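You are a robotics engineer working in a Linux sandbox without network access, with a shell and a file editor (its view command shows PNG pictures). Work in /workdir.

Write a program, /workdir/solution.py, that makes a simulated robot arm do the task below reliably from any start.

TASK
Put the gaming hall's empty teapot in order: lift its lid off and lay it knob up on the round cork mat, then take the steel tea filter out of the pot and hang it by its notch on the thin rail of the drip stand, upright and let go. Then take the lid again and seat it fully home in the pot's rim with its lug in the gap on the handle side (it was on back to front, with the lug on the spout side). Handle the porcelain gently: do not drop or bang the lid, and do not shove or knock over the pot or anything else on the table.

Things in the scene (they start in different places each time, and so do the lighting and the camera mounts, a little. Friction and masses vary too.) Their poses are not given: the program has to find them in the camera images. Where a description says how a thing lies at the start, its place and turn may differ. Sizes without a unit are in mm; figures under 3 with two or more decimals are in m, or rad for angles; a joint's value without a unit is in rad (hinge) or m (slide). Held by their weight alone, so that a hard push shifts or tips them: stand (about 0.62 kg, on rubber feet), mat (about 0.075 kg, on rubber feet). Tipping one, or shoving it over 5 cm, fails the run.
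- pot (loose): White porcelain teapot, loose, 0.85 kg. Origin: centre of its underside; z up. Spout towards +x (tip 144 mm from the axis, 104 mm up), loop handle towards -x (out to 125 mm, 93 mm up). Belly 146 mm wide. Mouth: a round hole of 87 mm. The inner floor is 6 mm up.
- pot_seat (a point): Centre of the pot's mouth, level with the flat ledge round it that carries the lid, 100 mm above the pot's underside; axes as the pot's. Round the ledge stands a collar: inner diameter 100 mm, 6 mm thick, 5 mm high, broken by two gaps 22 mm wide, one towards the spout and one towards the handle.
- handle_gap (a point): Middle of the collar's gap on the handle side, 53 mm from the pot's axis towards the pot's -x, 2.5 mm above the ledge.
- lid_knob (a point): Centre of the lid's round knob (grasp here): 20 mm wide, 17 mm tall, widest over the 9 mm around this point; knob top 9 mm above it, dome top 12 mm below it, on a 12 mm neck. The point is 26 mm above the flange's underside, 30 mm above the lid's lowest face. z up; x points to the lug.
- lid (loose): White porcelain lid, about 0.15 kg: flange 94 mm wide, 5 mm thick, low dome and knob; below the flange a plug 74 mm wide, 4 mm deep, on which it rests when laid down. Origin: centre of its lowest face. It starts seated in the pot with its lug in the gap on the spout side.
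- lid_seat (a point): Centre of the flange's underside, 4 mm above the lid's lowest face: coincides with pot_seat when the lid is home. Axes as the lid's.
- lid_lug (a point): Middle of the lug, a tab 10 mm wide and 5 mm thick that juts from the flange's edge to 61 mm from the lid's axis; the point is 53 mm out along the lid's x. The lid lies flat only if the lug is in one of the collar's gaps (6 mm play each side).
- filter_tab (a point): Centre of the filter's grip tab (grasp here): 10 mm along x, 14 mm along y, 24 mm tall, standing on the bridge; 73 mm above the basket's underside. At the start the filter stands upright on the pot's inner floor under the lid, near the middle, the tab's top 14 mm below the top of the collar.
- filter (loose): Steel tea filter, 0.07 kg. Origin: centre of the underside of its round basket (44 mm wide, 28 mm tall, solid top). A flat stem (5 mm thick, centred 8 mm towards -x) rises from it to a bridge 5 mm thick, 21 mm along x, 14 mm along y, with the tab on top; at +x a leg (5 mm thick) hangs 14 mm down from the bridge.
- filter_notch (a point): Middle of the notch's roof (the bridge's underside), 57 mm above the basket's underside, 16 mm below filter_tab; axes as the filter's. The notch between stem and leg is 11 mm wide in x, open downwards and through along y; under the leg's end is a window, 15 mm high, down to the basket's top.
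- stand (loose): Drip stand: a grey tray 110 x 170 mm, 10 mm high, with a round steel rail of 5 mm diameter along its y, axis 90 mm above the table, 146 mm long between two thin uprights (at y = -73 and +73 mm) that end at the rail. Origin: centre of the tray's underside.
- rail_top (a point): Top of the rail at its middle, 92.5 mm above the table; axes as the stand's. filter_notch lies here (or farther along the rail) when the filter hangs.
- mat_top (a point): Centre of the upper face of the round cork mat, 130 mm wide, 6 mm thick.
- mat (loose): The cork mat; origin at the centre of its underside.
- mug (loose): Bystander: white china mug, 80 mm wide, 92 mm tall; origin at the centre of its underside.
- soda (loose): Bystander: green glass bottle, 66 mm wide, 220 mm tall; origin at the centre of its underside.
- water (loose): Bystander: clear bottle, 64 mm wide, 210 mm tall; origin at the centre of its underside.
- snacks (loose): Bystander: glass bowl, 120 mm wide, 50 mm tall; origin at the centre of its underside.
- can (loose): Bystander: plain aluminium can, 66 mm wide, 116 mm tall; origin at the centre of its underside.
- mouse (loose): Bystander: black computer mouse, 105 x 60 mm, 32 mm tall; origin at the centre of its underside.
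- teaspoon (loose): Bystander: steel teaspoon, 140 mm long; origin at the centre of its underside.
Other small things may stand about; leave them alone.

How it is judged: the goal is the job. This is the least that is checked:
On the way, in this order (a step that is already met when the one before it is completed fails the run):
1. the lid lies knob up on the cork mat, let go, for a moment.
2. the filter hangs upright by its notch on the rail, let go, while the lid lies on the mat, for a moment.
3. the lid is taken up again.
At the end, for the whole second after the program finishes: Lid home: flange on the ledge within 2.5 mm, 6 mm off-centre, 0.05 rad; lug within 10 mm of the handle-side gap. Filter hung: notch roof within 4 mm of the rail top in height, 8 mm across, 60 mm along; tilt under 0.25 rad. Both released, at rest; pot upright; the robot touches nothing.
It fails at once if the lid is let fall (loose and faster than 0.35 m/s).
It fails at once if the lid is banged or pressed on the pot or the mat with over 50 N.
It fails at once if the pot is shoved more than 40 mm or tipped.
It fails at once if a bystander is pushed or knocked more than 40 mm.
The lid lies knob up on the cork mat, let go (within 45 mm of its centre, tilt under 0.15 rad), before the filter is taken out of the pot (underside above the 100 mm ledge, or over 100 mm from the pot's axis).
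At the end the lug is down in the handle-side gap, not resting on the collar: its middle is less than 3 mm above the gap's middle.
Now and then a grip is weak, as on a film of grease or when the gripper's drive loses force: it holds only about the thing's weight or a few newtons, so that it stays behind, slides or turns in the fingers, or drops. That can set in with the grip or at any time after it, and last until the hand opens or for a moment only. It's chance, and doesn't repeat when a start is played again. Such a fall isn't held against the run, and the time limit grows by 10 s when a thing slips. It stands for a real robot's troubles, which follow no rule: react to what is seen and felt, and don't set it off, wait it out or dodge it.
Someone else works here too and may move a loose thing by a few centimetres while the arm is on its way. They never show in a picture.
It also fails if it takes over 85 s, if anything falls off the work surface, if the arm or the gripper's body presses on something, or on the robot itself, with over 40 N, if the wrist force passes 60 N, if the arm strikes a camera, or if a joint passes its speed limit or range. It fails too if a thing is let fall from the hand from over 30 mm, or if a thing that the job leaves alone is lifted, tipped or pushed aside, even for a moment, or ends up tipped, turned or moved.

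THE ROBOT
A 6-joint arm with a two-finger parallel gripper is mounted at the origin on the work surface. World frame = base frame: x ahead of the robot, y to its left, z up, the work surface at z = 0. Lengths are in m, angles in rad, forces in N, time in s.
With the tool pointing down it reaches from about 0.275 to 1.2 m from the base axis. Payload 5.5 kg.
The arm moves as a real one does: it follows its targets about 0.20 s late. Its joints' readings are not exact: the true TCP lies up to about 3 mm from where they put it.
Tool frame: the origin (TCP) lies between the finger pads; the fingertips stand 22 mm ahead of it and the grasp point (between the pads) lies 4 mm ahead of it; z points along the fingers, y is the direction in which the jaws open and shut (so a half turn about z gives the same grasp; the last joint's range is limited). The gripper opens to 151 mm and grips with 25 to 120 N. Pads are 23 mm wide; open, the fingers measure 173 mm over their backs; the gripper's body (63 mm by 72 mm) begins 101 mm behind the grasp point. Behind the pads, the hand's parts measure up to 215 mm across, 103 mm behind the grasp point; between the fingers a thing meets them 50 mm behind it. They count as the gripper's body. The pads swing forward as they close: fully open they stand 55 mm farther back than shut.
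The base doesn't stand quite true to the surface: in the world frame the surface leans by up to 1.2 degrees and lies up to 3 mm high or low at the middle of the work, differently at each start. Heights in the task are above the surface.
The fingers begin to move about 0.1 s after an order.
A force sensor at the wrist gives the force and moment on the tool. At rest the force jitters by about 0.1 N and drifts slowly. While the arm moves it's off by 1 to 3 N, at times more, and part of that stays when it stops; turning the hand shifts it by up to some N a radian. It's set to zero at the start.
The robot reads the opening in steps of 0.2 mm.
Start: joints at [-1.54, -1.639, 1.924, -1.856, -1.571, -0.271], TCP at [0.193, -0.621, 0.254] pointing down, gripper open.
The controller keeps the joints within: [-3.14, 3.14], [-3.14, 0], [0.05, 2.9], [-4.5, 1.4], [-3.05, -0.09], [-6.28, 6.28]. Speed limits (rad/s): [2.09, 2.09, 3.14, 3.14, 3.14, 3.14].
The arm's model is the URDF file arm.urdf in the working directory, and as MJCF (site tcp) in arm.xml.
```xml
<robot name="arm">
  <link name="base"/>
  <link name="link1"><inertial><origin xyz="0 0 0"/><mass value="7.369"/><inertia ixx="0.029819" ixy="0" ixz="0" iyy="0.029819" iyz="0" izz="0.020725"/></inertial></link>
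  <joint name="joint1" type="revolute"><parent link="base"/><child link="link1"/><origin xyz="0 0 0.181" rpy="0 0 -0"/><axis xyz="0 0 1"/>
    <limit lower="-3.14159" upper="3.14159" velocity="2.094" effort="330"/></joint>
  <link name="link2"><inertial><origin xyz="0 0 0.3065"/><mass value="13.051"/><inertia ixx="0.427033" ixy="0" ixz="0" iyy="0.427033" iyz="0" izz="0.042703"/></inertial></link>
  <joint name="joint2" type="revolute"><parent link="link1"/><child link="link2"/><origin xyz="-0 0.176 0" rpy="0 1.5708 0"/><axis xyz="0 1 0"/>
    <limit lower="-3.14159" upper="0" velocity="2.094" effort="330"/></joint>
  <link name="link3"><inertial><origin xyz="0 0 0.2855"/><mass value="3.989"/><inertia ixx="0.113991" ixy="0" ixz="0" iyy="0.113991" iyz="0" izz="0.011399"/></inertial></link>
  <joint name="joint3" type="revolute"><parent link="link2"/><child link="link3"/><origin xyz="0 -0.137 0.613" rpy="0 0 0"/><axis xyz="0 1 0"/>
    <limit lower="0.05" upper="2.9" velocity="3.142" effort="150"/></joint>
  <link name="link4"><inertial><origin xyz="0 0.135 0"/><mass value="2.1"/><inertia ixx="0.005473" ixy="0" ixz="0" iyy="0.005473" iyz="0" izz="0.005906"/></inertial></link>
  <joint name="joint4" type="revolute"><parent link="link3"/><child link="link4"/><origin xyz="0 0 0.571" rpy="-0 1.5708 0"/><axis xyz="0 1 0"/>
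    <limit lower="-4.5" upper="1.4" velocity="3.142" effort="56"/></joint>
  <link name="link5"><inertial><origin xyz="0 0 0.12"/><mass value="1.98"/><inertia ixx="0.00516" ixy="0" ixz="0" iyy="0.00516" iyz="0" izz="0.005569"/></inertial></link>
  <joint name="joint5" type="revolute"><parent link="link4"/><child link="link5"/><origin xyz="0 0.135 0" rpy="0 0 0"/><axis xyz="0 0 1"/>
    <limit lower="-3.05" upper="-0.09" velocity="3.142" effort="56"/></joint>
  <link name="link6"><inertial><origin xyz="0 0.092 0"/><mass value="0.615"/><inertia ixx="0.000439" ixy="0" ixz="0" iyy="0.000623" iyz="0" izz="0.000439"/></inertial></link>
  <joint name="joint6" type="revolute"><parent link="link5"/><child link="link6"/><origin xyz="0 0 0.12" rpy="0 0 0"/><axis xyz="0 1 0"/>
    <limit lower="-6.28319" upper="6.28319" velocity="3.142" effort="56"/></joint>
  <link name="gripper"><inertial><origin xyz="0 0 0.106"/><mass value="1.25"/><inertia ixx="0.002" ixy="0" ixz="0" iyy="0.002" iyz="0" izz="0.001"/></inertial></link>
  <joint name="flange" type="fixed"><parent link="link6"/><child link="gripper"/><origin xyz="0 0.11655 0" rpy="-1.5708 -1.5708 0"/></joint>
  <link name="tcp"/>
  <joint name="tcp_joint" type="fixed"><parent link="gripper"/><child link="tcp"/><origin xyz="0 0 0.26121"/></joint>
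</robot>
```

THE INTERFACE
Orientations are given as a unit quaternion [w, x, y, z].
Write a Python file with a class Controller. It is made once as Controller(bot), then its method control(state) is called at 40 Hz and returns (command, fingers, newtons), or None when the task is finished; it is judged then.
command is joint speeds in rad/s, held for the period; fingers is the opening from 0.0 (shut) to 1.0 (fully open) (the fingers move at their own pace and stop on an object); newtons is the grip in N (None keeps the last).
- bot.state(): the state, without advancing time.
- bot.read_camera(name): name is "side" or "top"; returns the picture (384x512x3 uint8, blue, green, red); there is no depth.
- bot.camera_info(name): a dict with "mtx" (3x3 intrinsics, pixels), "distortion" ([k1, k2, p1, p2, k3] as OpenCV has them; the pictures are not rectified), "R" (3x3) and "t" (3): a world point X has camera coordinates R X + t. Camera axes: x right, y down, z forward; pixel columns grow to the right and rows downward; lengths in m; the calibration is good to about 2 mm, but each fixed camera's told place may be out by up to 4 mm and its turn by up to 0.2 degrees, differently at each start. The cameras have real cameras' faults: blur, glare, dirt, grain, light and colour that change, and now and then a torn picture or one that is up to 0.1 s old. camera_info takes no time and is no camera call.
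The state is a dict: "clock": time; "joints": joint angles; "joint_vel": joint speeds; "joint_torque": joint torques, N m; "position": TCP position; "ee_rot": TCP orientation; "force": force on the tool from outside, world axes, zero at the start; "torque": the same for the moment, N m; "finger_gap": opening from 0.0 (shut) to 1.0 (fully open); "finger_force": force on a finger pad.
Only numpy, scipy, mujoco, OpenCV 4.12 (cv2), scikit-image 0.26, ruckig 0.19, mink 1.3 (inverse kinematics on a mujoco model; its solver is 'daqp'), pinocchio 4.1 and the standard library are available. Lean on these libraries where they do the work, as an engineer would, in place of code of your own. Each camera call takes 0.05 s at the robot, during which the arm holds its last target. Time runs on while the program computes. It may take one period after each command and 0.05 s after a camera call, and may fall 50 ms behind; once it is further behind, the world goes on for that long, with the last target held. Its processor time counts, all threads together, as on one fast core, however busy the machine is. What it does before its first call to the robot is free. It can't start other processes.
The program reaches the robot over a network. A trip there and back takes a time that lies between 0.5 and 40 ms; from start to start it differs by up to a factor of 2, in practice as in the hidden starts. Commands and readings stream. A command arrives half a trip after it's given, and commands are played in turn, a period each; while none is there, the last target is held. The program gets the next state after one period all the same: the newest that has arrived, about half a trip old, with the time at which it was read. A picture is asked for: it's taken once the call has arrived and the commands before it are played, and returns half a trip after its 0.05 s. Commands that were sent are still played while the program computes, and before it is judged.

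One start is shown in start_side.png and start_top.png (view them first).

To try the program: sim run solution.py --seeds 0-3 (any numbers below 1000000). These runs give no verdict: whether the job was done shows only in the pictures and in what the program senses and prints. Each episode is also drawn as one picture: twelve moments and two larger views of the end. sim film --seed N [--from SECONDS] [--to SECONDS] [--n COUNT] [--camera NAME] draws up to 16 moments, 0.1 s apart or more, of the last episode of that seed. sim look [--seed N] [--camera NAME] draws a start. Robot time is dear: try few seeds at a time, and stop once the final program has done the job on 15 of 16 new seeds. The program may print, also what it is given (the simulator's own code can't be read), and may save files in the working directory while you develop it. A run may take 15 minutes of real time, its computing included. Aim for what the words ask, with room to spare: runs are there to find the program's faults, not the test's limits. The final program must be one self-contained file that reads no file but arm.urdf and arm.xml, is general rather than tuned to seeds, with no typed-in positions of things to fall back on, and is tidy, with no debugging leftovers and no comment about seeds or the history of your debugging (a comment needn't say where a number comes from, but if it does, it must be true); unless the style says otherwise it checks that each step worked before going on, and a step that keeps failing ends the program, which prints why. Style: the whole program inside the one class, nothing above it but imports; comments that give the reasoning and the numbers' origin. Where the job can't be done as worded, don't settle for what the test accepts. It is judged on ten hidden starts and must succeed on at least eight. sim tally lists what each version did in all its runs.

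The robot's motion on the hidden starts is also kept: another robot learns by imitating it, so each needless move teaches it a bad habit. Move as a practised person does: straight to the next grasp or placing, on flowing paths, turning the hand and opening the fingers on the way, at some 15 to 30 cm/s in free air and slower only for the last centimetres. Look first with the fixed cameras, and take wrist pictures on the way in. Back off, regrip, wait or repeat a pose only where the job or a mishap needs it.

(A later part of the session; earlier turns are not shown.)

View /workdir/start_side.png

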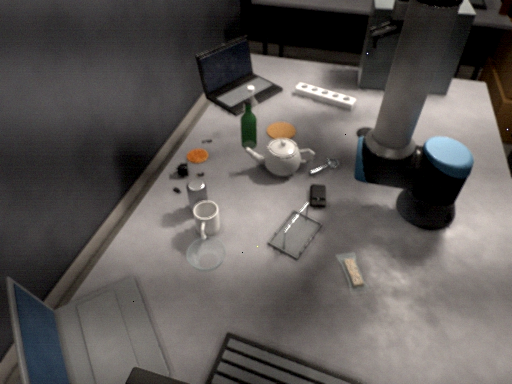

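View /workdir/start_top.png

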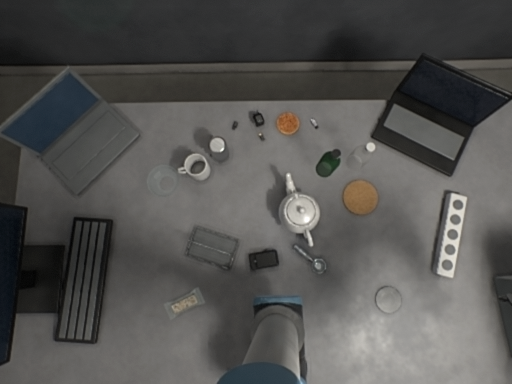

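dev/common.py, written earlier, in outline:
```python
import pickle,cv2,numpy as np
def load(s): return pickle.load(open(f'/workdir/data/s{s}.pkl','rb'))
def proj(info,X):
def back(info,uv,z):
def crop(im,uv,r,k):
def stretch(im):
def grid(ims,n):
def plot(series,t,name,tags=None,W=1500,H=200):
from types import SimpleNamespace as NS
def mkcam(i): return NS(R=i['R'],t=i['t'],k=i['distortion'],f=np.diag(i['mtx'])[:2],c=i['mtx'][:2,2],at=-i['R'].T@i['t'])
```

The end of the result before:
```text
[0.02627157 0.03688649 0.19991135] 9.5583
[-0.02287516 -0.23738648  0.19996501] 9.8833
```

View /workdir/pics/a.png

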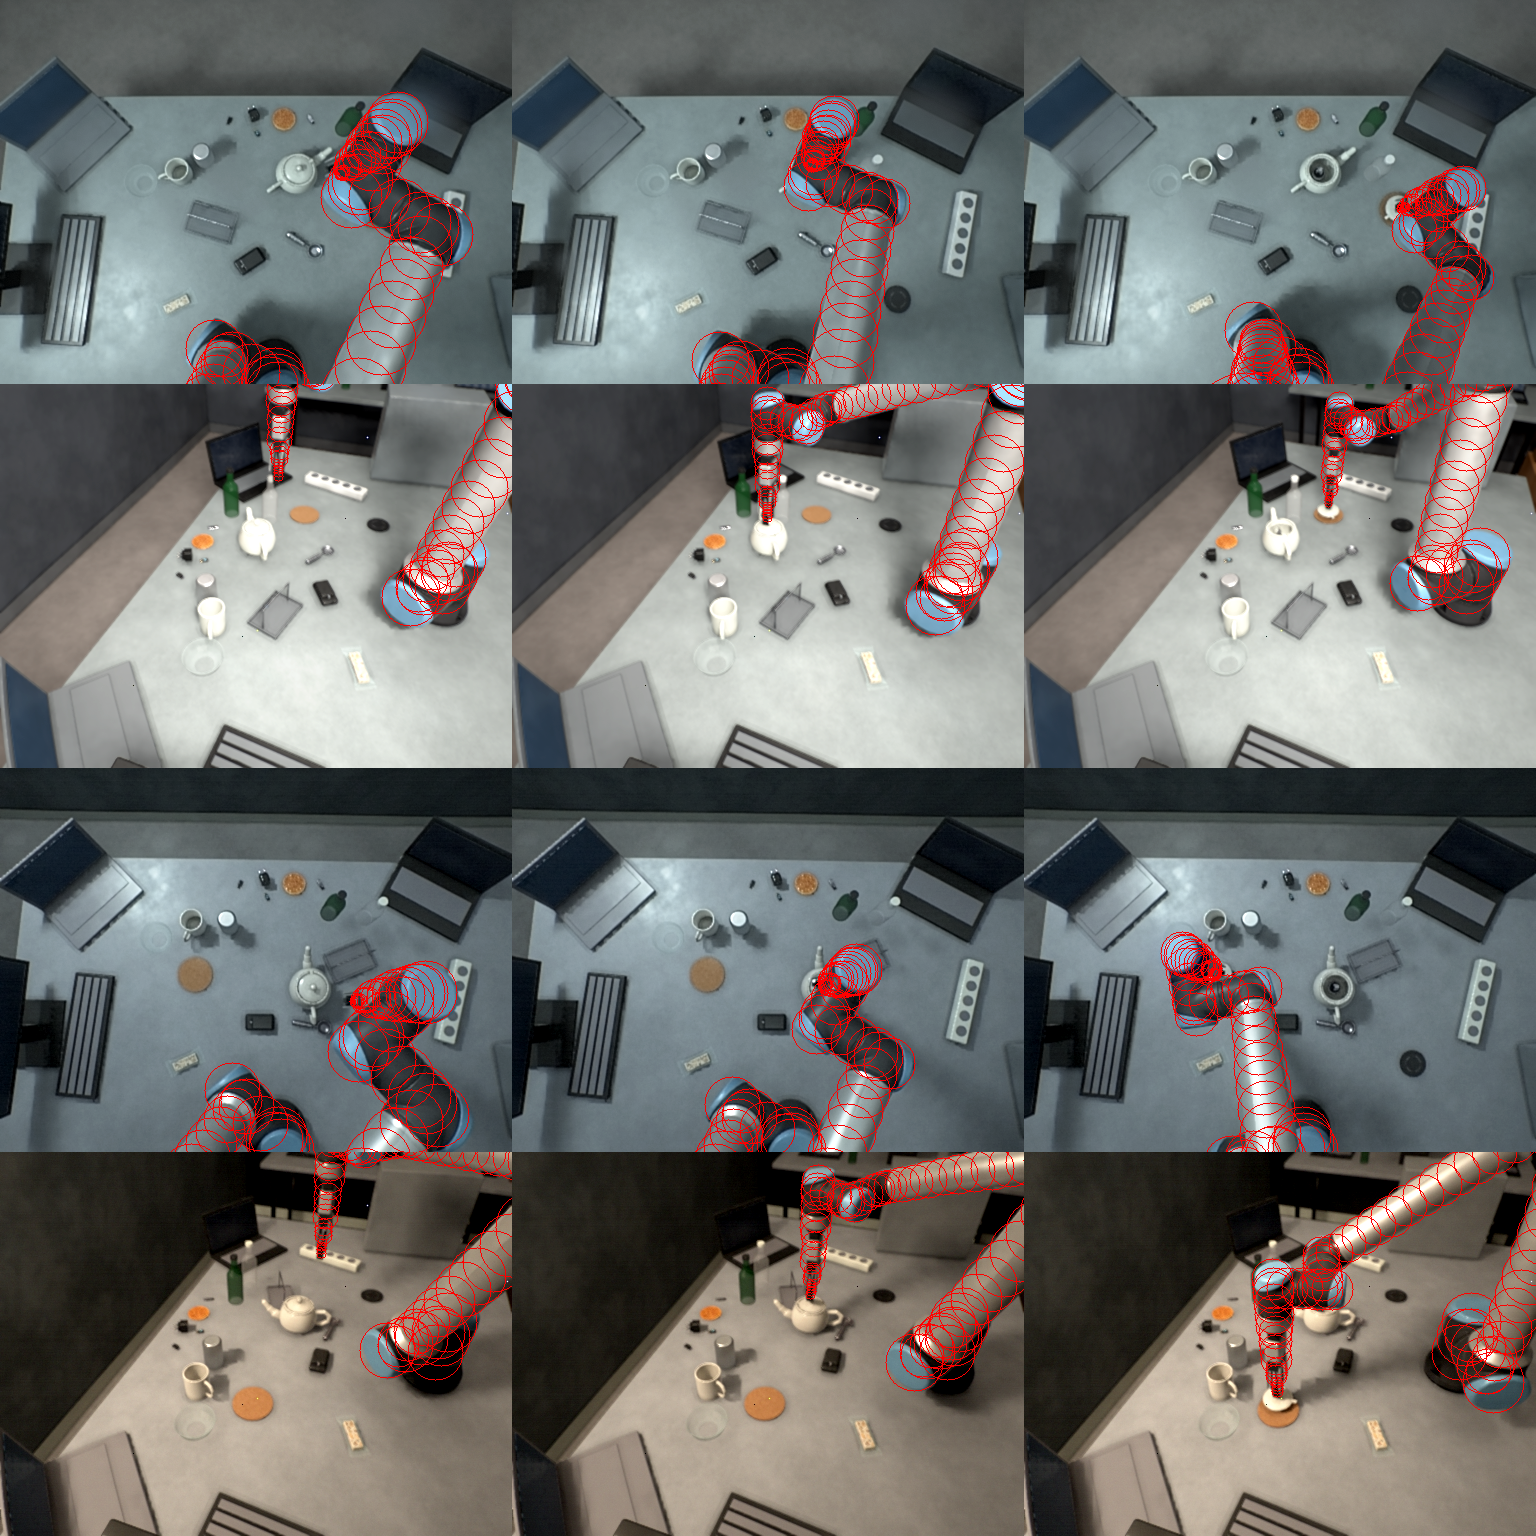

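```bash
cd /workdir; cat > solution.py <<'E'
from collections import deque
from types import SimpleNamespace

import cv2
import mujoco
import numpy as np
import ruckig
from scipy.spatial.transform import Rotation


class Controller:
    class Mishap(Exception):
        """A step did not work; it may be tried again."""

    DT = 0.025
    FULL_OPEN = 0.151
    GRIP = 40
    TIPS = 0.022
    CRUISE, LIFT, TURN = 0.28, 0.20, 2.2
    CREEP = 0.016
    CLEAR = 0.14
    KNOB_HOLD = 0.0225 + TIPS
    TAB_HOLD = 0.068 + TIPS
    LID_IN_POT, MAT_TOP, POT_FLOOR, RAIL = 0.096, 0.006, 0.006, 0.090

    SPOUT = [(.072, 0, .042, .018), (.096, 0, .051, .0155), (.118, 0, .074, .0115), (.138, 0, .098, .0085)]
    HANDLE = [(-.068, 0, .081, .0075), (-.100, 0, .084, .0075), (-.119, 0, .065, .0075),
              (-.111, 0, .042, .0075), (-.092, 0, .027, .0075), (-.069, 0, .025, .0075)]
    LIMBS = [(1, (0, 0, -.1), (0, 0, .03), .095), (2, (0, -.15, 0), (0, .04, 0), .085),
             (2, (0, 0, 0), (0, 0, .613), .065), (3, (0, -.02, 0), (0, .17, 0), .07),
             (3, (0, 0, 0), (0, 0, .571), .052), (4, (0, -.025, 0), (0, .135, 0), .053),
             (5, (0, 0, -.025), (0, 0, .12), .053), (6, (0, -.025, 0), (0, .12, 0), .053),
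             (7, (0, 0, .03), (0, 0, .13), .047), (7, (0, 0, .17), (0, 0, .2), .035),
             (7, (0, 0, .23), (0, 0, .27), .02)]
    BLOCKS = [(-.0105, -.0055, .028, .057), (.0055, .0105, .043, .057),
              (-.0105, .0105, .057, .062), (-.005, .005, .062, .085)]
    SHAPES = {
        'pot': SimpleNamespace(mix=(.25, .5, .25), middle=.07, lever=.13, size=.15),
        'open pot': SimpleNamespace(mix=(.25, .5, .25), middle=.07, lever=.13, size=.15),
        'stand': SimpleNamespace(mix=(.25, .5, .25), middle=.04, lever=.09, size=.11),
        'mat': SimpleNamespace(mix=(-1, 0, 1), middle=.005, lever=0, size=.075),
        'lid': SimpleNamespace(mix=(.7, .3, 0), middle=.007, lever=.06, size=.075),
    }
    PRIOR = np.r_[[.002] * 3, [.0017] * 3, [.002] * 3, [.0017] * 3, [.0013] * 3, .002, .009, .009, .005]

    def __init__(self, bot):
        cv2.setNumThreads(0)
        self.model = mujoco.MjModel.from_xml_path('arm.xml')
        self.data = mujoco.MjData(self.model)
        self.balls = np.array([(body, *point, r) for body, a, b, r in self.LIMBS
                               for point in np.linspace(a, b, int(np.linalg.norm(np.subtract(a, b)) / r * 1.2) + 2)])
        self.bot = bot
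        self.cameras = {}
        for first, name in ((0, 'top'), (6, 'side')):
            info = bot.camera_info(name)
            R, t, K = (np.array(info[key], float) for key in ('R', 't', 'mtx'))
            self.cameras[name] = SimpleNamespace(name=name, first=first, R=R, t=t, at=-R.T @ t, f=np.diag(K)[:2],
                                                 c=K[:2, 2], k=info['distortion'])
        self.state = bot.state()
        self.joints = np.array(self.state['joints'], float)
        position, axes = self.forward(self.joints)
        self.xy = self.channel(position[:2], 0.7, 5)
        self.z = self.channel(position[2:], 0.8, 7)
        self.yaw = self.channel([np.arctan2(axes[1, 0], axes[0, 0])], 6, 40)
        self.opening = self.FULL_OPEN
        self.held = None
        self.felt = deque(maxlen=11)
        self.facts = {}
        self.errors = np.zeros(len(self.PRIOR))
        self.script = self.job()

    def control(self, state):
        self.state = state
        self.felt.append(np.r_[state['force'], state['torque']])
        try:
            next(self.script)
        except StopIteration:
            return None
        except self.Mishap as why:
            print('Stopped:', why)
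            return None
        for axis in (self.xy, self.z, self.yaw):
            axis.done = axis.planner.update(axis.plan, axis.out) != ruckig.Result.Working
            axis.out.pass_to_input(axis.plan)
            axis.now = np.array(axis.out.new_position)
        goal = self.inverse(np.r_[self.xy.now, self.z.now], self.yaw.now[0])
        speeds = (goal - self.joints) / self.DT
        speeds /= max(1, np.max(abs(speeds) / [1.8, 1.8, 2.8, 2.8, 2.8, 2.8]))
        self.joints += speeds * self.DT
        return speeds, self.opening / self.FULL_OPEN, self.GRIP

    # ---------------------------------------------------------------- the job

    def job(self):
        self.survey()
        yield from self.persist('lay the lid on the mat', self.lay_lid)
        yield from self.persist('hang the filter', self.hang_filter)
        yield from self.persist('seat the lid', self.seat_lid)

    def persist(self, name, step):
        for attempt in range(4):
            try:
                yield from step(attempt > 0)
                return
            except self.Mishap as why:
                print(f'Could not {name}: {why}')
                yield from self.let_go(0.045)
        raise self.Mishap(f'four tries to {name} failed')

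    def survey(self):
        pictures = self.look('top', 'side', frames=3)
        self.pot, self.mat, self.stand = (self.search(shape, pictures) for shape in ('pot', 'mat', 'stand'))
        self.lid = None
        for thing in (self.pot, self.mat, self.stand):
            self.triangulate(thing, pictures)

    def lay_lid(self, again):
        if again:
            yield from self.refind_lid()
        yield from self.take_lid(self.nearest(np.pi / 2, np.pi))
        taken, yaw = self.tcp(), self.yaw.now[0]
        half_turn = np.pi if self.joints[5] > 0 else -np.pi
        lug = self.pot.pose[3] + np.pi if self.lid is None else self.lid.pose[3]
        if self.lid is None:
            self.tie('grasp', self.pot, 'top', self.pot.pose, taken, yaw, 0.001, along_pads=True)
            self.pot.shape = 'open pot'
            yaw += half_turn
        source = self.pot if self.lid is None else self.lid
        base = self.LID_IN_POT if self.lid is None else self.lid.pose[2]
        hold = taken[2] - self.table(taken) - base
        goal = lambda: np.r_[self.place(self.mat) + [0, 0, self.MAT_TOP + hold], yaw]
        yield from self.travel(goal, self.mat, self.CLEAR + hold, 0.015, 0.014, self.CREEP)
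        touched = yield from self.lower(goal()[2] - 0.016, self.CREEP)
        if touched is None:
            raise self.Mishap('the lid met no mat')
        laid = self.tcp()
        self.note('heights', self.slope(laid) - self.slope(taken), touched - taken[2] + base - self.MAT_TOP, 0.001)
        self.lid = SimpleNamespace(shape='lid', pose=np.array([0, 0, self.MAT_TOP, lug]), offset=None,
                                   laid=laid, yaw=yaw, hold=touched - self.table(laid) - self.MAT_TOP)
        self.lid.pose[:2] = laid[:2] - self.lever('top', self.lid, laid) @ self.errors
        yield from self.let_go(0.036)

    def take_lid(self, yaw):
        thing = self.lid or self.pot
        height = self.KNOB_HOLD + (0 if self.lid else self.LID_IN_POT)
        goal = lambda: np.r_[self.place(thing) + [0, 0, height], yaw]
        yield from self.travel(goal, thing, max(self.CLEAR + self.TIPS, height + 0.035), 0.03, 0.018, 0.035, 0.048)
        if (yield from self.lower(goal()[2], 0.035)) is not None:
            raise self.Mishap('the fingers met something above the knob')
        yield from self.grip(0.012, 0.023)

    def sight_lid(self, pictures):
        lid = self.lid
        for picture in pictures:
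            name = picture.camera.name
            guess = lid.pose + (self.offset(lid) if name == 'side' else 0)
            pose, score, seen = self.fit([self.view(picture, 'lid', guess, 0.012)], 'lid', guess, 0.012, 0.2)
            if score > 1.0 and seen > 0.65:
                self.tie('laid ' + name, lid, name, pose, lid.laid, lid.yaw, 0.0007 if name == 'top' else 0.0015)
                if name == 'top':
                    lid.pose = pose

    def hang_filter(self, again):
        yield from self.take_filter(again)
        yield from self.hook()

    def take_filter(self, again):
        if not again:
            self.sight_lid(self.look('side'))
        mouth = self.place(self.pot) + self.ring(0.04, 0.1, 0.1, np.zeros(3), 12)[0]
        yield from self.step_aside(mouth, self.place(self.pot))
        pictures = self.look('top', frames=3)
        self.follow(self.pot, pictures)
        self.sight_lid(pictures)
        inside, heading = self.find_filter(pictures[0])
        yaw = self.nearest(heading + np.pi / 2, np.pi)
        goal = lambda: np.r_[self.place(self.pot) + inside + [0, 0, self.POT_FLOOR + self.TAB_HOLD], yaw]
        yield from self.travel(goal, self.pot, self.CLEAR + self.TIPS, 0.03, 0.028, 0.04, 0.03)
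        if (yield from self.lower(goal()[2], 0.04)) is not None:
            raise self.Mishap('the fingers met something above the filter')
        yield from self.grip(0.003, 0.016)

    def hook(self):
        hold = self.tcp()[2] - self.place(self.pot)[2] - self.POT_FLOOR
        yaw = self.nearest(self.stand.pose[3] + np.pi / 2, np.pi)
        rise, flip = 0, 0
        side = np.sign(np.cos(self.stand.pose[3]))
        self.side = side
        ahead = lambda: side * self.turn(self.stand.pose[3])[:, 0]
        rail = lambda: self.place(self.stand) + [0, 0, self.RAIL]
        heading = lambda: self.nearest(self.stand.pose[3] + np.pi / 2, np.pi, yaw + flip)
        goal = lambda: np.r_[rail() - 0.035 * ahead() + [0, 0, hold - 0.0355 + rise], heading()]
        yield from self.travel(goal, self.stand, 0.125 + hold, 0.10, 0.0, 0.0, overlap=0.02)
        yield from self.settle()
        for attempt in range(4):
            depth = yield from self.push(rail(), ahead())
            print('depth', depth)
            if depth is None:
                raise self.Mishap('no rail')
            if depth > -0.005:
                break
            self.aim(self.xy, (rail() + (depth - 0.012) * ahead())[:2], 0.05)
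            yield from self.settle()
            if depth < -0.019:
                rise -= 0.007
            else:
                flip += np.pi if self.joints[5] > 0 else -np.pi
            self.aim(self.z, goal()[2:3], 0.05)
            self.aim(self.yaw, goal()[3:], self.TURN)
            yield from self.settle()
        else:
            raise self.Mishap('the rail does not enter the window')
        self.aim(self.xy, (rail() + (depth - 0.0028) * ahead())[:2], 0.03)
        yield from self.wait(lambda: self.xy.done)
        start = self.tcp()[2]
        touched = yield from self.lower(start - 0.032, 0.02)
        print('drop', touched and start - touched)
        if touched is None or start - touched < 0.011:
            raise self.Mishap('the rail is not in the notch')
        yield from self.let_go(0.036)

    def seat_lid(self, again):
        if again:
            yield from self.refind_lid()
        pictures = self.look('top', frames=2)
        self.sight_lid(pictures)
        self.follow(self.pot, pictures)
        yield from self.take_lid(self.nearest(self.lid.yaw, np.pi))
        taken = self.tcp()
        hold = taken[2] - self.place(self.lid)[2]
        grasp = self.yaw.now[0] - self.lid.pose[3]
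        self.follow(self.pot, self.look('top', frames=2))
        shift = np.zeros(3)
        goal = lambda: np.r_[self.place(self.pot) + shift + [0, 0, self.LID_IN_POT + hold],
                             self.nearest(self.pot.pose[3] + np.pi + grasp, 2 * np.pi)]
        yield from self.travel(goal, self.pot, self.CLEAR + hold, 0.03, 0.012, self.CREEP)
        touched = yield from self.lower(goal()[2] - 0.01, self.CREEP)
        print('seat', touched and touched - goal()[2])
        if touched is None or touched > goal()[2] + 0.003:
            raise self.Mishap('the lid is not down')
        yield from self.let_go(0.04)
        mouth = self.place(self.pot) + self.ring(0.05, 0.1, 0.1, np.zeros(3), 12)[0]
        yield from self.step_aside(mouth)
        self.look('top', 'side', frames=2)

    def refind_lid(self):
        mouth = self.place(self.pot) + self.ring(0.07, 0.1, 0.1, np.zeros(3), 12)[0]
        yield from self.step_aside(mouth)
        self.look('top', 'side', frames=2)
        raise self.Mishap('lost')

    # ---------------------------------------------------------------- motion

    def channel(self, start, acceleration, jerk):
        n = len(start)
        plan = ruckig.InputParameter(n)
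        plan.current_position = plan.target_position = list(start)
        plan.max_velocity, plan.max_acceleration, plan.max_jerk = [0.1] * n, [acceleration] * n, [jerk] * n
        plan.synchronization = ruckig.Synchronization.Phase
        return SimpleNamespace(planner=ruckig.Ruckig(n, self.DT), plan=plan, out=ruckig.OutputParameter(n),
                               now=np.array(start, float), done=True)

    @staticmethod
    def aim(axis, target, speed, arrive=0.0):
        way = abs(np.asarray(target) - axis.now)
        share = way.max() / np.linalg.norm(way) if way.any() else 1
        axis.plan.target_position = list(target)
        axis.plan.target_velocity = [arrive] * len(way)
        axis.plan.max_velocity = [speed * share] * len(way)
        axis.done = False

    @staticmethod
    def halt(axis, where):
        axis.plan.current_position = axis.plan.target_position = list(where)
        axis.plan.current_velocity = axis.plan.current_acceleration = axis.plan.target_velocity = [0.0] * len(where)
        axis.now = np.array(where, float)

    def forward(self, joints):
        self.data.qpos[:] = joints
        mujoco.mj_kinematics(self.model, self.data)
        return self.data.site_xpos[0].copy(), self.data.site_xmat[0].reshape(3, 3).copy()

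    def inverse(self, position, yaw, rounds=2):
        joints, jacobian = self.joints.copy(), np.zeros((6, 6))
        down = self.turn(yaw) * [1, -1, -1]
        for _ in range(rounds):
            at, axes = self.forward(joints)
            mujoco.mj_comPos(self.model, self.data)
            mujoco.mj_jacSite(self.model, self.data, jacobian[:3], jacobian[3:], 0)
            joints += np.linalg.solve(jacobian, np.r_[position - at, Rotation.from_matrix(down @ axes.T).as_rotvec()])
        return joints

    def tcp(self):
        return np.array(self.state['position'], float)

    def gap(self):
        return self.state['finger_gap'] * self.FULL_OPEN

    def nearest(self, angle, period, near=None):
        near = self.yaw.now[0] if near is None else near
        return angle + period * round((near - angle) / period)

    def wait(self, condition, limit=8.0):
        for _ in range(round(limit / self.DT)):
            if condition():
                return True
            yield
            if self.held is not None and self.gap() < self.held - 0.004:
                raise self.Mishap('it slipped out of the fingers')
        return False

    def settle(self):
        yield from self.wait(lambda: self.xy.done and self.z.done and self.yaw.done)

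    def travel(self, goal, thing, clear, lift, slow, creep, opening=None, overlap=0.05):
        floor = self.z.now[0] + lift
        top = clear + self.table(self.xy.now)
        if top > self.z.now[0]:
            self.aim(self.z, [top], self.LIFT)
            yield from self.wait(lambda: self.z.now[0] > min(max(floor, top - 0.06), top - 0.002))
        else:
            self.aim(self.z, [top], max(0.03, self.CRUISE * (self.z.now[0] - top) / (np.linalg.norm(goal()[:2] - self.xy.now) + 0.05)))
        self.opening = opening or self.opening
        target = goal()
        self.aim(self.xy, target[:2], self.CRUISE)
        self.aim(self.yaw, target[3:], self.TURN)
        yield from self.wait(lambda: np.linalg.norm(target[:2] - self.xy.now) < overlap
                             and abs(target[3] - self.yaw.now[0]) < 0.6)
        if target[2] + 0.05 < top:
            self.aim(self.z, [target[2] + 0.02], self.LIFT)
        yield from self.wait(lambda: self.z.now[0] < target[2] + 0.09 and np.linalg.norm(target[:2] - self.xy.now) < 0.01)
        self.follow(thing, self.look('top', 'side'))
        target = goal()
        self.aim(self.xy, target[:2], self.CRUISE)
        self.aim(self.yaw, target[3:], self.TURN)
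        yield from self.wait(lambda: np.linalg.norm(target[:2] - self.xy.now) < 0.003 and abs(target[3] - self.yaw.now[0]) < 0.1)
        if self.z.now[0] > target[2] + slow + 0.002:
            self.aim(self.z, [target[2] + slow], self.LIFT, -creep)
            yield from self.wait(lambda: self.z.done)

    def jolt(self):
        felt = np.array(self.felt)
        return felt[-1] - np.median(felt[:-2], axis=0)

    def lower(self, bottom, speed):
        self.aim(self.z, [bottom], speed)
        lag = lambda: abs(self.tcp()[2] - self.z.now[0])
        contact = lambda: self.jolt()[2] > 2 + 60 * lag()
        yield from self.wait(lambda: contact() or (self.z.done and lag() < 0.002))
        if not contact():
            return None
        self.halt(self.z, self.tcp()[2:])
        return self.tcp()[2]

    def push(self, rail, ahead):
        depth = lambda: (self.tcp() - rail) @ ahead
        contact = lambda: np.cross(self.jolt()[3:], [0, 0, 1]) @ -ahead / 0.3 < -1.0
        self.aim(self.xy, (rail + 0.014 * ahead)[:2], 0.035)
        yield from self.wait(lambda: contact() or depth() > -0.013)
        self.aim(self.xy, (rail + 0.014 * ahead)[:2], self.CREEP)
        yield from self.wait(lambda: contact() or depth() > 0.013)
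        if not contact():
            return None
        self.halt(self.xy, self.tcp()[:2])
        return depth()

    def grip(self, least, most):
        self.opening = 0.0
        gaps = deque(maxlen=4)
        start = self.gap()

        def shut():
            gaps.append(self.gap())
            return len(gaps) == 4 and gaps[-1] < start - 0.003 and np.ptp(gaps) < 0.0003
        yield from self.wait(shut, 1.5)
        print('gap', self.gap())
        if not least < self.gap() < most:
            raise self.Mishap(f'the fingers closed to {self.gap() * 1000:.0f} mm')
        self.held = self.gap()

    def let_go(self, opening):
        self.held, self.opening = None, opening
        for axis in (self.xy, self.z, self.yaw):
            self.halt(axis, axis.now)
        yield from self.wait(lambda: self.gap() > opening - 0.008, 1.0)

    def step_aside(self, points, onward=None):
        camera = self.cameras['top']
        if self.visible(camera, self.blockers(self.state['joints'], 0.005), points).all():
            return
        height = self.CLEAR + self.TIPS + 0.02
        spots = [self.xy.now + r * self.turn(a)[:2, 0] for r in np.arange(0.03, 0.4, 0.03) for a in np.arange(12) * np.pi / 6]
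        spots = [s for s in spots if 0.34 < np.linalg.norm(s) and s[0] < max(self.xy.now[0], points[:, 0].mean()) + 0.01]
        spots.sort(key=lambda s: np.linalg.norm(s - self.xy.now) + (0 if onward is None else np.linalg.norm(s - onward[:2])))
        for spot in spots:
            if self.visible(camera, self.blockers(self.inverse(np.r_[spot, height], self.yaw.now[0], 4), 0.012), points).all():
                break
        else:
            raise self.Mishap('the arm cannot get out of the top camera\'s way')
        self.aim(self.z, [height], self.LIFT)
        yield from self.wait(lambda: self.z.now[0] > height - 0.05)
        self.aim(self.xy, spot, self.CRUISE)
        yield from self.wait(lambda: np.linalg.norm(self.tcp() - np.r_[spot, height]) < 0.006)

    # ---------------------------------------------------------------- calibration

    @staticmethod
    def slope(at):
        row = np.zeros(19)
        row[15:18] = 1, at[0] - 0.52, at[1]
        return row

    def table(self, at):
        return self.slope(at) @ self.errors

    def lever(self, name, thing, at=None):
        camera = self.cameras[name]
        at = thing.pose if at is None else at
        ray = np.r_[at[:2], thing.pose[2] + self.SHAPES[thing.shape].middle] - camera.at
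        shift = np.zeros((3, 19))
        shift[:, camera.first:camera.first + 6] = np.c_[np.eye(3), np.cross(np.eye(3), ray).T]
        shift[:, 12:15] = np.eye(3)
        return shift[:2] + np.outer(ray[:2] / ray[2], self.slope(at) + np.eye(19)[14] - shift[2])

    def place(self, thing):
        return thing.pose[:3] + np.r_[self.lever('top', thing) @ self.errors, self.table(thing.pose) + self.errors[14]]

    def offset(self, thing):
        if thing.offset is not None:
            return thing.offset
        return np.r_[(self.lever('top', thing) - self.lever('side', thing)) @ self.errors, 0, 0]

    def note(self, key, rows, values, sigma):
        self.facts[key] = np.column_stack([np.atleast_2d(rows), np.atleast_1d(values)]) / sigma
        facts = np.vstack(list(self.facts.values()))
        A, b, weight = facts[:, :-1], facts[:, -1], np.ones(len(facts))
        for _ in range(4):
            self.errors = np.linalg.solve(A.T * weight @ A + np.diag(self.PRIOR ** -2), A.T @ (weight * b))
            weight = 1 / (1 + ((A @ self.errors - b) / 2.5) ** 2)

    def tie(self, key, thing, name, pose, hand, yaw, sigma, along_pads=False):
        pads = self.turn(yaw)[:2, 0]
        rows, values = self.lever(name, thing), hand[:2] - pose[:2]
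        rows[:, 18] = -pads
        if along_pads:
            rows, values = pads @ rows, pads @ values
        self.note(key, rows, values, sigma)

    def triangulate(self, thing, pictures):
        view = self.view(pictures[1], thing.shape, thing.pose, 0.024)
        pose, score, seen = self.fit([view], thing.shape, thing.pose, 0.024, 0.02)
        if score > 0.5 and seen > 0.5:
            thing.offset = pose - thing.pose
            self.note(thing.shape, self.lever('top', thing) - self.lever('side', thing), thing.offset[:2],
                      0.002 / min(score, 1.6))

    # ---------------------------------------------------------------- seeing

    def look(self, *names, frames=1):
        speed = np.abs(self.state['joint_vel'][:3]).max()
        blockers = self.blockers(self.state['joints'], 0.003 + 0.05 * speed)
        pictures = []
        for name in names:
            stack = [self.bot.read_camera(name) for _ in range(frames)]
            pictures.append(SimpleNamespace(camera=self.cameras[name], frames=stack, blockers=blockers))
        return pictures

    def blockers(self, joints, margin):
        self.forward(joints)
        body = self.balls[:, 0].astype(int)
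        centres = self.data.xpos[body] + np.einsum('nij,nj->ni', self.data.xmat[body].reshape(-1, 3, 3), self.balls[:, 1:4])
        return np.c_[centres, self.balls[:, 4] + margin]

    @staticmethod
    def visible(camera, blockers, points):
        ray = camera.at - points
        ray /= np.linalg.norm(ray, axis=1, keepdims=True)
        to = blockers[None, :, :3] - points[:, None]
        along = np.maximum((to * ray[:, None]).sum(2), 0)
        return ((to * to).sum(2) - along ** 2 > blockers[:, 3] ** 2).all(1)

    @staticmethod
    def turn(yaw):
        c, s = np.cos(yaw), np.sin(yaw)
        return np.array([[c, -s, 0], [s, c, 0], [0, 0, 1]])

    @staticmethod
    def project(camera, points):
        local = points @ camera.R.T + camera.t
        p = local[..., :2] / local[..., 2:]
        r2 = (p * p).sum(-1, keepdims=True)
        return p * (1 + r2 * (camera.k[0] + r2 * camera.k[1])) * camera.f + camera.c

    @staticmethod
    def lattice(reach, step):
        n = round(reach / step)
        return np.c_[np.mgrid[-n:n + 1, -n:n + 1].reshape(2, -1).T * step, np.zeros((2 * n + 1) ** 2)]

    @staticmethod
    def ring(radius, low, high, eye, n):
        a = np.arange(n) * 2 * np.pi / n
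        out = np.c_[np.cos(a), np.sin(a), np.zeros(n)]
        points = radius * out
        points[:, 2] = (low + high) / 2 - (high - low) / 2 * np.tanh(20 * out @ eye)
        return points, np.cross([0, 0, 1], out)

    @staticmethod
    def polyline(nodes, step=0.007):
        points, tangents = [], []
        for a, b in zip(np.array(nodes[:-1], float), np.array(nodes[1:], float)):
            length = np.linalg.norm((b - a)[:3])
            n = max(1, round(length / step))
            points.append(a + np.outer((np.arange(n) + .5) / n, b - a))
            tangents.append(np.tile((b - a)[:3] / length, (n, 1)))
        return np.vstack(points), np.vstack(tangents)

    def tube(self, nodes, eye):
        points, tangents = self.polyline(nodes)
        side = np.cross(tangents, eye)
        side *= points[:, 3:] / (np.linalg.norm(side, axis=1, keepdims=True) + 1e-9)
        return np.vstack([points[:, :3] + side, points[:, :3] - side]), np.vstack([tangents, -tangents])

    def outline(self, shape, eye):
        oblique = eye[2] < 0.85
        if shape == 'mat':
            return [('step', *self.ring(.065, 0, .006, eye, 48))]
        if shape == 'lid':
            rim, along = self.ring(.047, .004, .009, eye, 48)
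            lug = [(.049, -.005, .0065), (.061, -.005, .0065), (.061, .005, .0065), (.049, .005, .0065)]
            return [('step', rim[2:-1], along[2:-1]), ('step', *self.polyline(lug, .003))]
        if shape == 'stand':
            tray = [(.053 * i, .083 * j, .006) for i, j in ((1, 1), (-1, 1), (-1, -1), (1, -1), (1, 1))]
            parts = [('dark', *self.polyline(tray)), ('line', *self.polyline([(0, -.07, .09), (0, .07, .09)], .003))]
            if oblique:
                parts += [('dark', *self.polyline([(0, y, .012), (0, y, .088)], .004)) for y in (-.073, .073)]
            return parts
        centre = np.array([0, 0, .051])
        u = np.cross(eye, [0, 0, 1])
        u /= np.linalg.norm(u)
        belly, along = (circle[:, :2] @ [u, np.cross(eye, u)] for circle in self.ring(.072, 0, 0, eye, 60))
        belly += centre
        keep = (belly[:, 2] > .004) & (belly[:, 2] < .09) & (abs(belly[:, 1]) > .015)
        parts = [('edge', belly[keep], along[keep])]
        for nodes in (self.SPOUT, self.HANDLE):
            points, tangents = self.tube(nodes, eye)
            keep = ((points - centre) @ eye > 0) | (np.linalg.norm(np.cross(points - centre, eye), axis=1) > .076)
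            parts.append(('edge', points[keep], tangents[keep]))
        if oblique:
            points, tangents = self.ring(.056, .105, .105, eye, 44)
            keep = points[:, :2] @ eye[:2] < -.012
            parts.append(('edge', points[keep], tangents[keep]))
        if shape == 'pot':
            parts.append(('dark', *self.ring(.0485, .104, .104, eye, 44)))
        else:
            points, tangents = self.ring(.0435, .1, .1, eye, 60)
            parts.append(('step', points, -tangents))
        return parts

    @staticmethod
    def cut(picture, low, high, mix):
        planes = [frame[low[1]:high[1], low[0]:high[0]].astype(np.float32) @ np.float32(mix) for frame in picture.frames]
        return np.median(planes, axis=0) if len(planes) > 2 else np.mean(planes, axis=0)

    def view(self, picture, shape, pose, reach, zoom=2, blur=0.6):
        half = reach + self.SHAPES[shape].size
        box = [(x, y, z) for x in (-half, half) for y in (-half, half) for z in (0, .11)]
        corners = self.project(picture.camera, pose[:3] + box)
        low = np.clip(corners.min(0), 0, [480, 352]).astype(int)
        plane = self.cut(picture, low, np.maximum(corners.max(0).astype(int), low + 32), self.SHAPES[shape].mix)
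        plane = cv2.resize(plane, None, fx=zoom, fy=zoom, interpolation=cv2.INTER_CUBIC)
        plane = cv2.GaussianBlur(plane, (0, 0), blur * zoom)

        def derivative(i, j):
            return cv2.Sobel(plane, cv2.CV_32F, i, j, scale=zoom ** (i + j) / (8 if i + j == 1 else 4))

        def contrast(size):
            return cv2.blur(size, (9 * zoom | 1,) * 2) + 1.5 * np.median(size[::3, ::3]) + 0.1
        xx, yy = derivative(2, 0), derivative(0, 2)
        gradient, bend = derivative(1, 0) + 1j * derivative(0, 1), xx - yy + 2j * derivative(1, 1)
        gradient /= contrast(abs(gradient))
        kernel = np.ones((3 * zoom | 1,) * 2, np.uint8)
        thin = cv2.morphologyEx(plane, cv2.MORPH_BLACKHAT, kernel) + cv2.morphologyEx(plane, cv2.MORPH_TOPHAT, kernel)
        fields = {'step': gradient, 'edge': gradient ** 2 / (abs(gradient) + 1e-6),
                  'dark': bend * (xx + yy > 0) / contrast(abs(bend)),
                  'line': bend * np.sign(xx + yy) * thin / (contrast(thin) * (abs(bend) + 1e-6))}
        fields = {kind: f.astype(np.complex64).view(np.float32).reshape(*plane.shape, 2) for kind, f in fields.items()}
        return SimpleNamespace(camera=picture.camera, blockers=picture.blockers, fields=fields, low=low, zoom=zoom,
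                               offset=np.zeros(4))

    def score(self, view, shape, pose, shifts, turns, stride=1):
        camera, pose = view.camera, pose + view.offset
        centre = pose[:3] + [0, 0, self.SHAPES[shape].middle]
        eye = (camera.at - centre) @ self.turn(pose[3])
        spins = np.array([self.turn(pose[3] + turn).T for turn in turns])
        moves = np.float32((self.project(camera, centre + shifts) - self.project(camera, centre)) * view.zoom)
        scores, total, seen = np.zeros((len(turns), len(shifts))), 0, 0
        for kind, points, tangents in self.outline(shape, eye / np.linalg.norm(eye)):
            points, tangents = points[::stride], tangents[::stride]
            free = self.visible(camera, view.blockers, points @ self.turn(pose[3]).T + pose[:3])
            total, seen = total + len(points), seen + free.sum()
            if not free.any():
                continue
            world = points[free] @ spins + pose[:3]
            pixels = self.project(camera, world)
            along = (self.project(camera, world + 0.001 * tangents[free] @ spins) - pixels) @ [1, 1j]
            normal = -1j * along / (abs(along) + 1e-9)
            weights = np.complex64(normal if kind == 'step' else normal ** 2)
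            pixels = np.float32((pixels - view.low + .5) * view.zoom - .5)
            for i in range(len(turns)):
                values = cv2.remap(view.fields[kind], pixels[i] + moves[:, None], None, cv2.INTER_LINEAR)
                scores[i] += values.reshape(len(shifts), -1) @ weights[i].view(np.float32)
        return scores / total, seen / total

    def fit(self, views, shape, pose, reach, swing, steps=(0.003, 0.001, 0.0003)):
        pose, lever = np.array(pose, float), self.SHAPES[shape].lever
        for step in steps:
            shifts = self.lattice(reach, step)
            n = round(swing * lever / step)
            turns = np.arange(-n, n + 1) * step / lever if n else [0]
            results = [self.score(view, shape, pose, shifts, turns, 2 if step > 0.002 else 1) for view in views]
            total = sum(scores for scores, _ in results)
            i, j = np.unravel_index(total.argmax(), total.shape)
            pose += np.r_[shifts[j], turns[i]]
            reach, swing = step, min(swing, step / max(lever, 0.01))
        seen = sum(share for _, share in results)
        return pose, total[i, j] / max(seen, 0.001), seen

    def search(self, shape, pictures):
        top, side = pictures
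        whole = self.view(top, shape, np.array([0.55, 0, 0, 0]), 0.6, zoom=1, blur=0.9)
        shifts = self.lattice(0.11, 0.005)
        turns = np.arange(24) * np.pi / 24 - np.pi / 2 if shape == 'stand' else [0]
        peaks = []
        for x in (0.33, 0.55, 0.77):
            for y in (-0.44, -0.22, 0, 0.22, 0.44):
                scores, _ = self.score(whole, shape, np.array([x, y, 0, 0]), shifts, turns, 4 if shape == 'stand' else 2)
                i, j = np.unravel_index(scores.argmax(), scores.shape)
                peaks.append((scores[i, j], np.r_[shifts[j] + [x, y, 0], turns[i]]))
        best = []
        for _, pose in sorted(peaks, key=lambda peak: -peak[0])[:4]:
            view = self.view(top, shape, pose, 0.012)
            pose, score, _ = self.fit([view], shape, pose, 0.009, np.pi if shape == 'pot' else 0.12)
            second = self.fit([self.view(side, shape, pose, 0.02)], shape, pose, 0.018, 0, (0.003, 0.001))[1]
            best.append((score + second / 2, pose))
        score, pose = max(best, key=lambda candidate: candidate[0])
        print(shape, [round(b[0], 2) for b in best])
        if score < 0.9:
            raise self.Mishap(f'no {shape} is to be seen')
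        return SimpleNamespace(shape=shape, pose=pose, offset=None)

    def follow(self, thing, pictures):
        views = [self.view(picture, thing.shape, thing.pose, 0.055) for picture in pictures]
        for view in views:
            if view.camera.name == 'side':
                view.offset = self.offset(thing)
        here, stays, seen = self.fit(views, thing.shape, thing.pose, 0.003, 0.02, (0.001, 0.0003))
        rough = self.fit(views, thing.shape, thing.pose, 0.048, 0.25, (0.004,))[0]
        there, moves, _ = self.fit(views, thing.shape, rough, 0.004, 0.05, (0.001, 0.0003))
        print(f'follow {thing.shape} t={self.state["clock"]:.1f} seen {seen:.2f} stays {stays:.2f} {((here - thing.pose) * 1e3).round(1)} moves {moves:.2f} {((there - thing.pose) * 1e3).round(1)}')
        if seen > 0.3 and moves > max(0.55, 1.25 * stays):
            thing.pose = there
        elif len(views) == 1 and seen > 0.8 and stays > 0.8:
            thing.pose = here

    def draw_filter(self, camera, pose, low, size, zoom):
        spin = self.turn(pose[3])
        eye = (camera.at - pose[:3]) @ spin
        labels = np.zeros((size * zoom,) * 2, np.uint8)

        def fill(points, label):
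            pixels = (self.project(camera, np.array(points) @ spin.T + pose[:3]) - low + .5) * zoom - .5
            cv2.fillConvexPoly(labels, cv2.convexHull(np.int32(pixels * 16)), label, shift=4)
        rim = self.ring(.022, .028, .028, eye, 24)[0]
        fill(np.vstack([rim, rim * [1, 1, 0]]), 1)
        fill(rim * [.85, .85, 1], 2)
        y = np.copysign(.007, eye[1])
        for k in (0, 1, 2, 3) if eye[0] > 0 else (1, 0, 2, 3):
            x0, x1, z0, z1 = self.BLOCKS[k]
            fill([(x1 if eye[0] > 0 else x0, b, c) for b in (-y, y) for c in (z0, z1)], 3)
            fill([(a, y, c) for a in (x0, x1) for c in (z0, z1)], 3)
            if k > 1:
                fill([(a, b, z1) for a in (x0, x1) for b in (-y, y)], k + 2)
        return labels

    def find_filter(self, picture):
        camera, size, zoom = picture.camera, 40, 4
        base = self.pot.pose[:3] + [0, 0, self.POT_FLOOR]
        mouth = self.project(camera, self.pot.pose[:3] + [(0, 0, .1), (.0435, 0, .1)])
        low = np.round(mouth[0]).astype(int) - size // 2
        plane = self.cut(picture, low, low + size, (.25, .5, .25))
        pixels = np.mgrid[:size, :size][::-1].reshape(2, -1).T
        pixels = pixels[np.linalg.norm(pixels + low - mouth[0], axis=1) < np.linalg.norm(mouth[1] - mouth[0]) - 2]
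        tab = base + [0, 0, .06]

        def compare(yaw, shifts, pixels):
            labels = self.draw_filter(camera, np.r_[base, yaw], low, size, zoom)
            layers = cv2.GaussianBlur(np.float32(labels[..., None] == np.arange(1, 6)), (0, 0), 0.7 * zoom)
            moves = self.project(camera, tab + shifts) - self.project(camera, tab)
            at = np.float32((pixels - moves[:, None] + .5) * zoom - .5)
            u, v = (pixels - pixels.mean(0)).T / 10
            floor = np.broadcast_to(np.c_[u * 0 + 1, u, v, u * u + v * v], (len(shifts), len(u), 4))
            A = np.dstack([floor, cv2.remap(layers[..., :4], at, None, cv2.INTER_LINEAR),
                           cv2.remap(layers[..., 4], at, None, cv2.INTER_LINEAR)])
            seen = plane[pixels[:, 1], pixels[:, 0]]
            shades = np.linalg.solve(A.mT @ A + 0.01 * np.eye(9), (A.mT @ seen)[..., None])
            misfit = (((A @ shades)[..., 0] - seen) ** 2).mean(1) / seen.var()
            misfit += (shades[:, 7:, 0] < shades[:, 5]).any(1)
            return misfit.min(), yaw, shifts[misfit.argmin()]
        _, _, shift = min((compare(yaw, self.lattice(0.021, 0.003), pixels) for yaw in (0, 1.57)), key=lambda r: r[0])
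        near = pixels[np.linalg.norm(pixels + low - self.project(camera, tab + shift), axis=1) < 6.5]
        results = [compare(yaw, shift + self.lattice(0.003, 0.00075), near) for yaw in np.arange(24) * np.pi / 12]
        both = np.array([r[0] for r in results]).reshape(2, 12).sum(0)
        k = both.argmin()
        before, after = both[k - 1], both[(k + 1) % 12]
        yaw = (k + (before - after) / (2 * (before + after - 2 * both[k]) + 1e-9)) * np.pi / 12
        print('filter', np.degrees(yaw).round(), results[k][2] * 1e3, both.round(2))
        return (results[k][2] + results[k + 12][2]) / 2, yaw
E
cat > dev/wrap.py <<'E'

import pickle as _pk, time as _tm, builtins as _bi, inspect as _ins
_Base = Controller
class _Bot:
    def __init__(s, bot, c): s.b=bot; s.c=c
    def state(s): return s.b.state()
    def camera_info(s,n): return s.b.camera_info(n)
    def read_camera(s,n):
        im=s.b.read_camera(n); s.c._pics.append((s.c._tag(),n,s.c.state,im)); return im
class Controller(_Base):
    def __init__(s, bot):
        s._log=[]; s._pics=[]; s._info={c:bot.camera_info(c) for c in('top','side')}
        super().__init__(_Bot(bot,s))
    def _tag(s):
        g=s.script; n=[]
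        while g is not None: n.append(g.gi_code.co_name); g=g.gi_yieldfrom
        return s._last if hasattr(s,'_last') and len(n)<2 else '.'.join(x for x in n[2:] if x not in('wait',))
    def control(s, st):
        t=_tm.process_time()
        try: r=super().control(st)
        except Exception:
            import traceback; print(traceback.format_exc()); r=None
        s._last=s._tag()
        s._log.append(dict(st,x=np.r_[s.xy.now,s.z.now,s.yaw.now],g=s.opening,tag=s._last,cpu=_tm.process_time()-t))
        if r is None:
            for c in('top','side'): s.bot.read_camera(c)
            key='%06d'%int(abs(s._info['top']['t'][0])*1e6)
            th={k:dict(vars(getattr(s,k))) for k in('pot','mat','stand','lid') if getattr(s,k,None) is not None}
            _pk.dump(dict(log=s._log,pics=s._pics,info=s._info,things=th,errors=s.errors,facts=s.facts),open('/workdir/logs/k%s.pkl'%key,'wb')); print('saved',key)
        return r
E
cat > dev/run.sh <<'E'
#!/bin/bash
cd /workdir; cat solution.py dev/wrap.py $2 > dev/dbg.py; sim run dev/dbg.py --seeds $1 > /tmp/o.txt; python - <<'P'
import re,os
t=open('/tmp/o.txt').read(); print(t)
for b in re.split(r'(?m)^(?=seed \d+:)',t):
    m=re.match(r'seed (\d+):.*?saved (\d+)',b,re.S)
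    if m: os.rename(f'/workdir/logs/k{m[2]}.pkl',f'/workdir/logs/r{m[1]}.pkl')
P
E
chmod +x dev/run.sh
cat > dev/t5.py <<'E'
from common import *
import sys,time; sys.path.insert(0,'/workdir')
from solution import Controller
class B:
    def __init__(s,d): s.d=d; s.i=0
    def state(s): return s.d['state']
    def camera_info(s,n): return s.d[n+'_info']
    def read_camera(s,n): s.i+=1; return s.d[n][s.i%5]
if __name__=='__main__':
  for s in range(14):
    C=Controller(B(load(s))); t=time.process_time(); C.survey(); print(s,round(time.process_time()-t,2),[getattr(C,k).pose[[0,1,3]].round(3) for k in('pot','mat','stand')],(C.errors[15:18]*1e3).round(1))
    F=np.vstack(list(C.facts.values())); print('   res',(F[:,:-1]@C.errors-F[:,-1]).round(1))
E
python dev/t5.py
```

```text
pot [np.float64(1.9), np.float64(1.9), np.float64(0.43), np.float64(0.46)]
mat [np.float64(2.69), np.float64(0.83), np.float64(0.84), np.float64(0.61)]
stand [np.float64(1.5), np.float64(1.49), np.float64(2.21), np.float64(1.26)]
0 0.68 [array([ 0.666, -0.082, -1.002]), array([ 0.539, -0.364,  0.   ]), array([ 0.498,  0.219, -0.287])] [-0.5  4.3  0.6]
   res [ 0.6  0.8 -0.3 -0.3  0.3 -0.3]
pot [np.float64(2.24), np.float64(0.45), np.float64(0.43), np.float64(0.42)]
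mat [np.float64(3.05), np.float64(0.88), np.float64(0.54), np.float64(0.59)]
stand [np.float64(1.41), np.float64(1.41), np.float64(2.02), np.float64(1.1)]
1 0.56 [array([ 0.523, -0.069,  0.464]), array([0.501, 0.372, 0.   ]), array([ 0.4  , -0.229, -0.022])] [ 1.1 -2.7  0.5]
   res [ 0.2 -0.1 -0.5  0.1  0.3  0.4]
pot [np.float64(1.97), np.float64(0.35), np.float64(0.41), np.float64(0.32)]
mat [np.float64(2.66), np.float64(0.92), np.float64(0.62), np.float64(0.5)]
stand [np.float64(1.0), np.float64(0.97), np.float64(1.01), np.float64(1.01)]
2 0.58 [array([ 0.636, -0.038, -0.754]), array([ 0.391, -0.392,  0.   ]), array([0.766, 0.553, 0.793])] [-0.3  7.6 12.3]
   res [ 0.1  0.6 -0.3 -0.6]
pot [np.float64(1.68), np.float64(1.68), np.float64(0.49), np.float64(0.54)]
mat [np.float64(2.73), np.float64(2.64), np.float64(0.93), np.float64(0.76)]
stand [np.float64(1.36), np.float64(1.37), np.float64(1.77), np.float64(1.43)]
3 0.56 [array([ 0.481, -0.102,  0.092]), array([0.527, 0.313, 0.   ]), array([ 0.585, -0.255,  0.412])] [-0.2  1.7 -0.5]
   res [ 0.7 -0.3  0.2  0.1 -1.3  0.1]
pot [np.float64(1.71), np.float64(1.71), np.float64(0.37), np.float64(0.57)]
mat [np.float64(2.45), np.float64(0.77), np.float64(0.76), np.float64(0.65)]
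stand [np.float64(1.43), np.float64(1.2), np.float64(2.04), np.float64(1.26)]
4 0.58 [array([ 0.568,  0.112, -0.398]), array([0.526, 0.425, 0.   ]), array([ 0.451, -0.319, -0.112])] [-0.1 -0.6 -0.6]
   res [-0.1 -0.3  0.3  0.1 -1.   0. ]
pot [np.float64(1.9), np.float64(1.9), np.float64(0.68), np.float64(0.49)]
mat [np.float64(2.97), np.float64(0.62), np.float64(0.77), np.float64(0.53)]
stand [np.float64(1.51), np.float64(1.56), np.float64(1.13), np.float64(1.09)]
5 0.57 [array([ 0.657, -0.012,  0.444]), array([0.405, 0.153, 0.   ]), array([ 0.401, -0.519,  1.306])] [-0.2 -1.   0.3]
   res [-0.6 -0.3  0.1  0. ]
pot [np.float64(1.73), np.float64(0.37), np.float64(0.4), np.float64(0.32)]
mat [np.float64(2.65), np.float64(0.76), np.float64(0.85), np.float64(0.52)]
stand [np.float64(2.04), np.float64(1.75), np.float64(0.87), np.float64(0.88)]
6 0.58 [array([ 0.562, -0.008,  0.079]), array([ 0.37 , -0.277,  0.   ]), array([0.475, 0.307, 0.265])] [-0.   0.7 -7.8]
   res [-0.1  0.4  0.9  0.2 -1.5 -0.6]
pot [np.float64(1.59), np.float64(1.59), np.float64(0.63), np.float64(0.35)]
mat [np.float64(2.82), np.float64(0.87), np.float64(0.72), np.float64(0.69)]
stand [np.float64(1.44), np.float64(1.42), np.float64(1.48), np.float64(2.11)]
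7 0.58 [array([ 0.662,  0.002, -0.121]), array([0.571, 0.223, 0.   ]), array([ 0.482, -0.267,  0.057])] [ 0.   5.6 14.3]
   res [-0.8  1.  -0.3  0.2  0.3 -0.6]
pot [np.float64(1.88), np.float64(0.44), np.float64(0.42), np.float64(0.5)]
mat [np.float64(2.79), np.float64(2.53), np.float64(0.5), np.float64(0.83)]
stand [np.float64(1.39), np.float64(1.4), np.float64(1.28), np.float64(0.9)]
8 0.58 [array([ 0.561, -0.043,  0.075]), array([0.461, 0.191, 0.   ]), array([ 0.403, -0.529,  1.306])] [ 1.   2.7 -5.2]
   res [-0.1  1.4  0.2 -0.3]
pot [np.float64(2.03), np.float64(0.31), np.float64(0.44), np.float64(0.45)]
mat [np.float64(2.83), np.float64(0.89), np.float64(1.96), np.float64(0.49)]
stand [np.float64(0.96), np.float64(1.65), np.float64(0.98), np.float64(1.06)]
9 0.59 [array([0.531, 0.05 , 0.513]), array([ 0.473, -0.246,  0.   ]), array([0.433, 0.355, 0.268])] [ -1.    7.3 -10.2]
   res [-0.2  2.2 -0.5 -0.5  1.2 -1. ]
pot [np.float64(1.89), np.float64(1.89), np.float64(0.48), np.float64(0.38)]
mat [np.float64(2.86), np.float64(0.79), np.float64(0.61), np.float64(0.66)]
stand [np.float64(1.36), np.float64(1.23), np.float64(0.85), np.float64(1.12)]
10 0.58 [array([ 0.665, -0.009, -0.464]), array([0.399, 0.394, 0.   ]), array([ 0.405, -0.528,  1.295])] [-0.4 -5.5  6.5]
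   res [-0.3 -0.7  0.3  0.3]
pot [np.float64(1.65), np.float64(0.55), np.float64(0.39), np.float64(0.38)]
mat [np.float64(2.77), np.float64(0.75), np.float64(0.82), np.float64(0.83)]
stand [np.float64(2.08), np.float64(2.11), np.float64(1.97), np.float64(1.09)]
11 0.56 [array([ 0.512, -0.095, -0.995]), array([0.381, 0.37 , 0.   ]), array([ 0.405, -0.245,  0.272])] [-0.2  3.6 -2.5]
   res [ 0.4  1.1  0.2 -0.2 -1.3 -0.4]
pot [np.float64(1.77), np.float64(1.77), np.float64(0.36), np.float64(0.43)]
mat [np.float64(2.87), np.float64(0.66), np.float64(0.48), np.float64(0.59)]
stand [np.float64(1.44), np.float64(1.53), np.float64(1.42), np.float64(2.57)]
12 0.61 [array([ 0.66 ,  0.043, -0.459]), array([ 0.495, -0.275,  0.   ]), array([ 0.433,  0.423, -0.044])] [ 0.4  2.1 -8.1]
   res [-0.4  0.3 -1.4  0.   1.6 -0. ]
pot [np.float64(1.94), np.float64(0.4), np.float64(0.37), np.float64(0.34)]
mat [np.float64(2.67), np.float64(0.8), np.float64(0.48), np.float64(0.56)]
stand [np.float64(0.94), np.float64(0.95), np.float64(1.04), np.float64(1.91)]
13 0.58 [array([ 0.59 , -0.084, -0.554]), array([ 0.374, -0.223,  0.   ]), array([ 0.466,  0.38 , -0.075])] [ 0.  -1.3 -4.3]
   res [-0.  -0.1 -0.5  0.1  1.2  0.1]
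```

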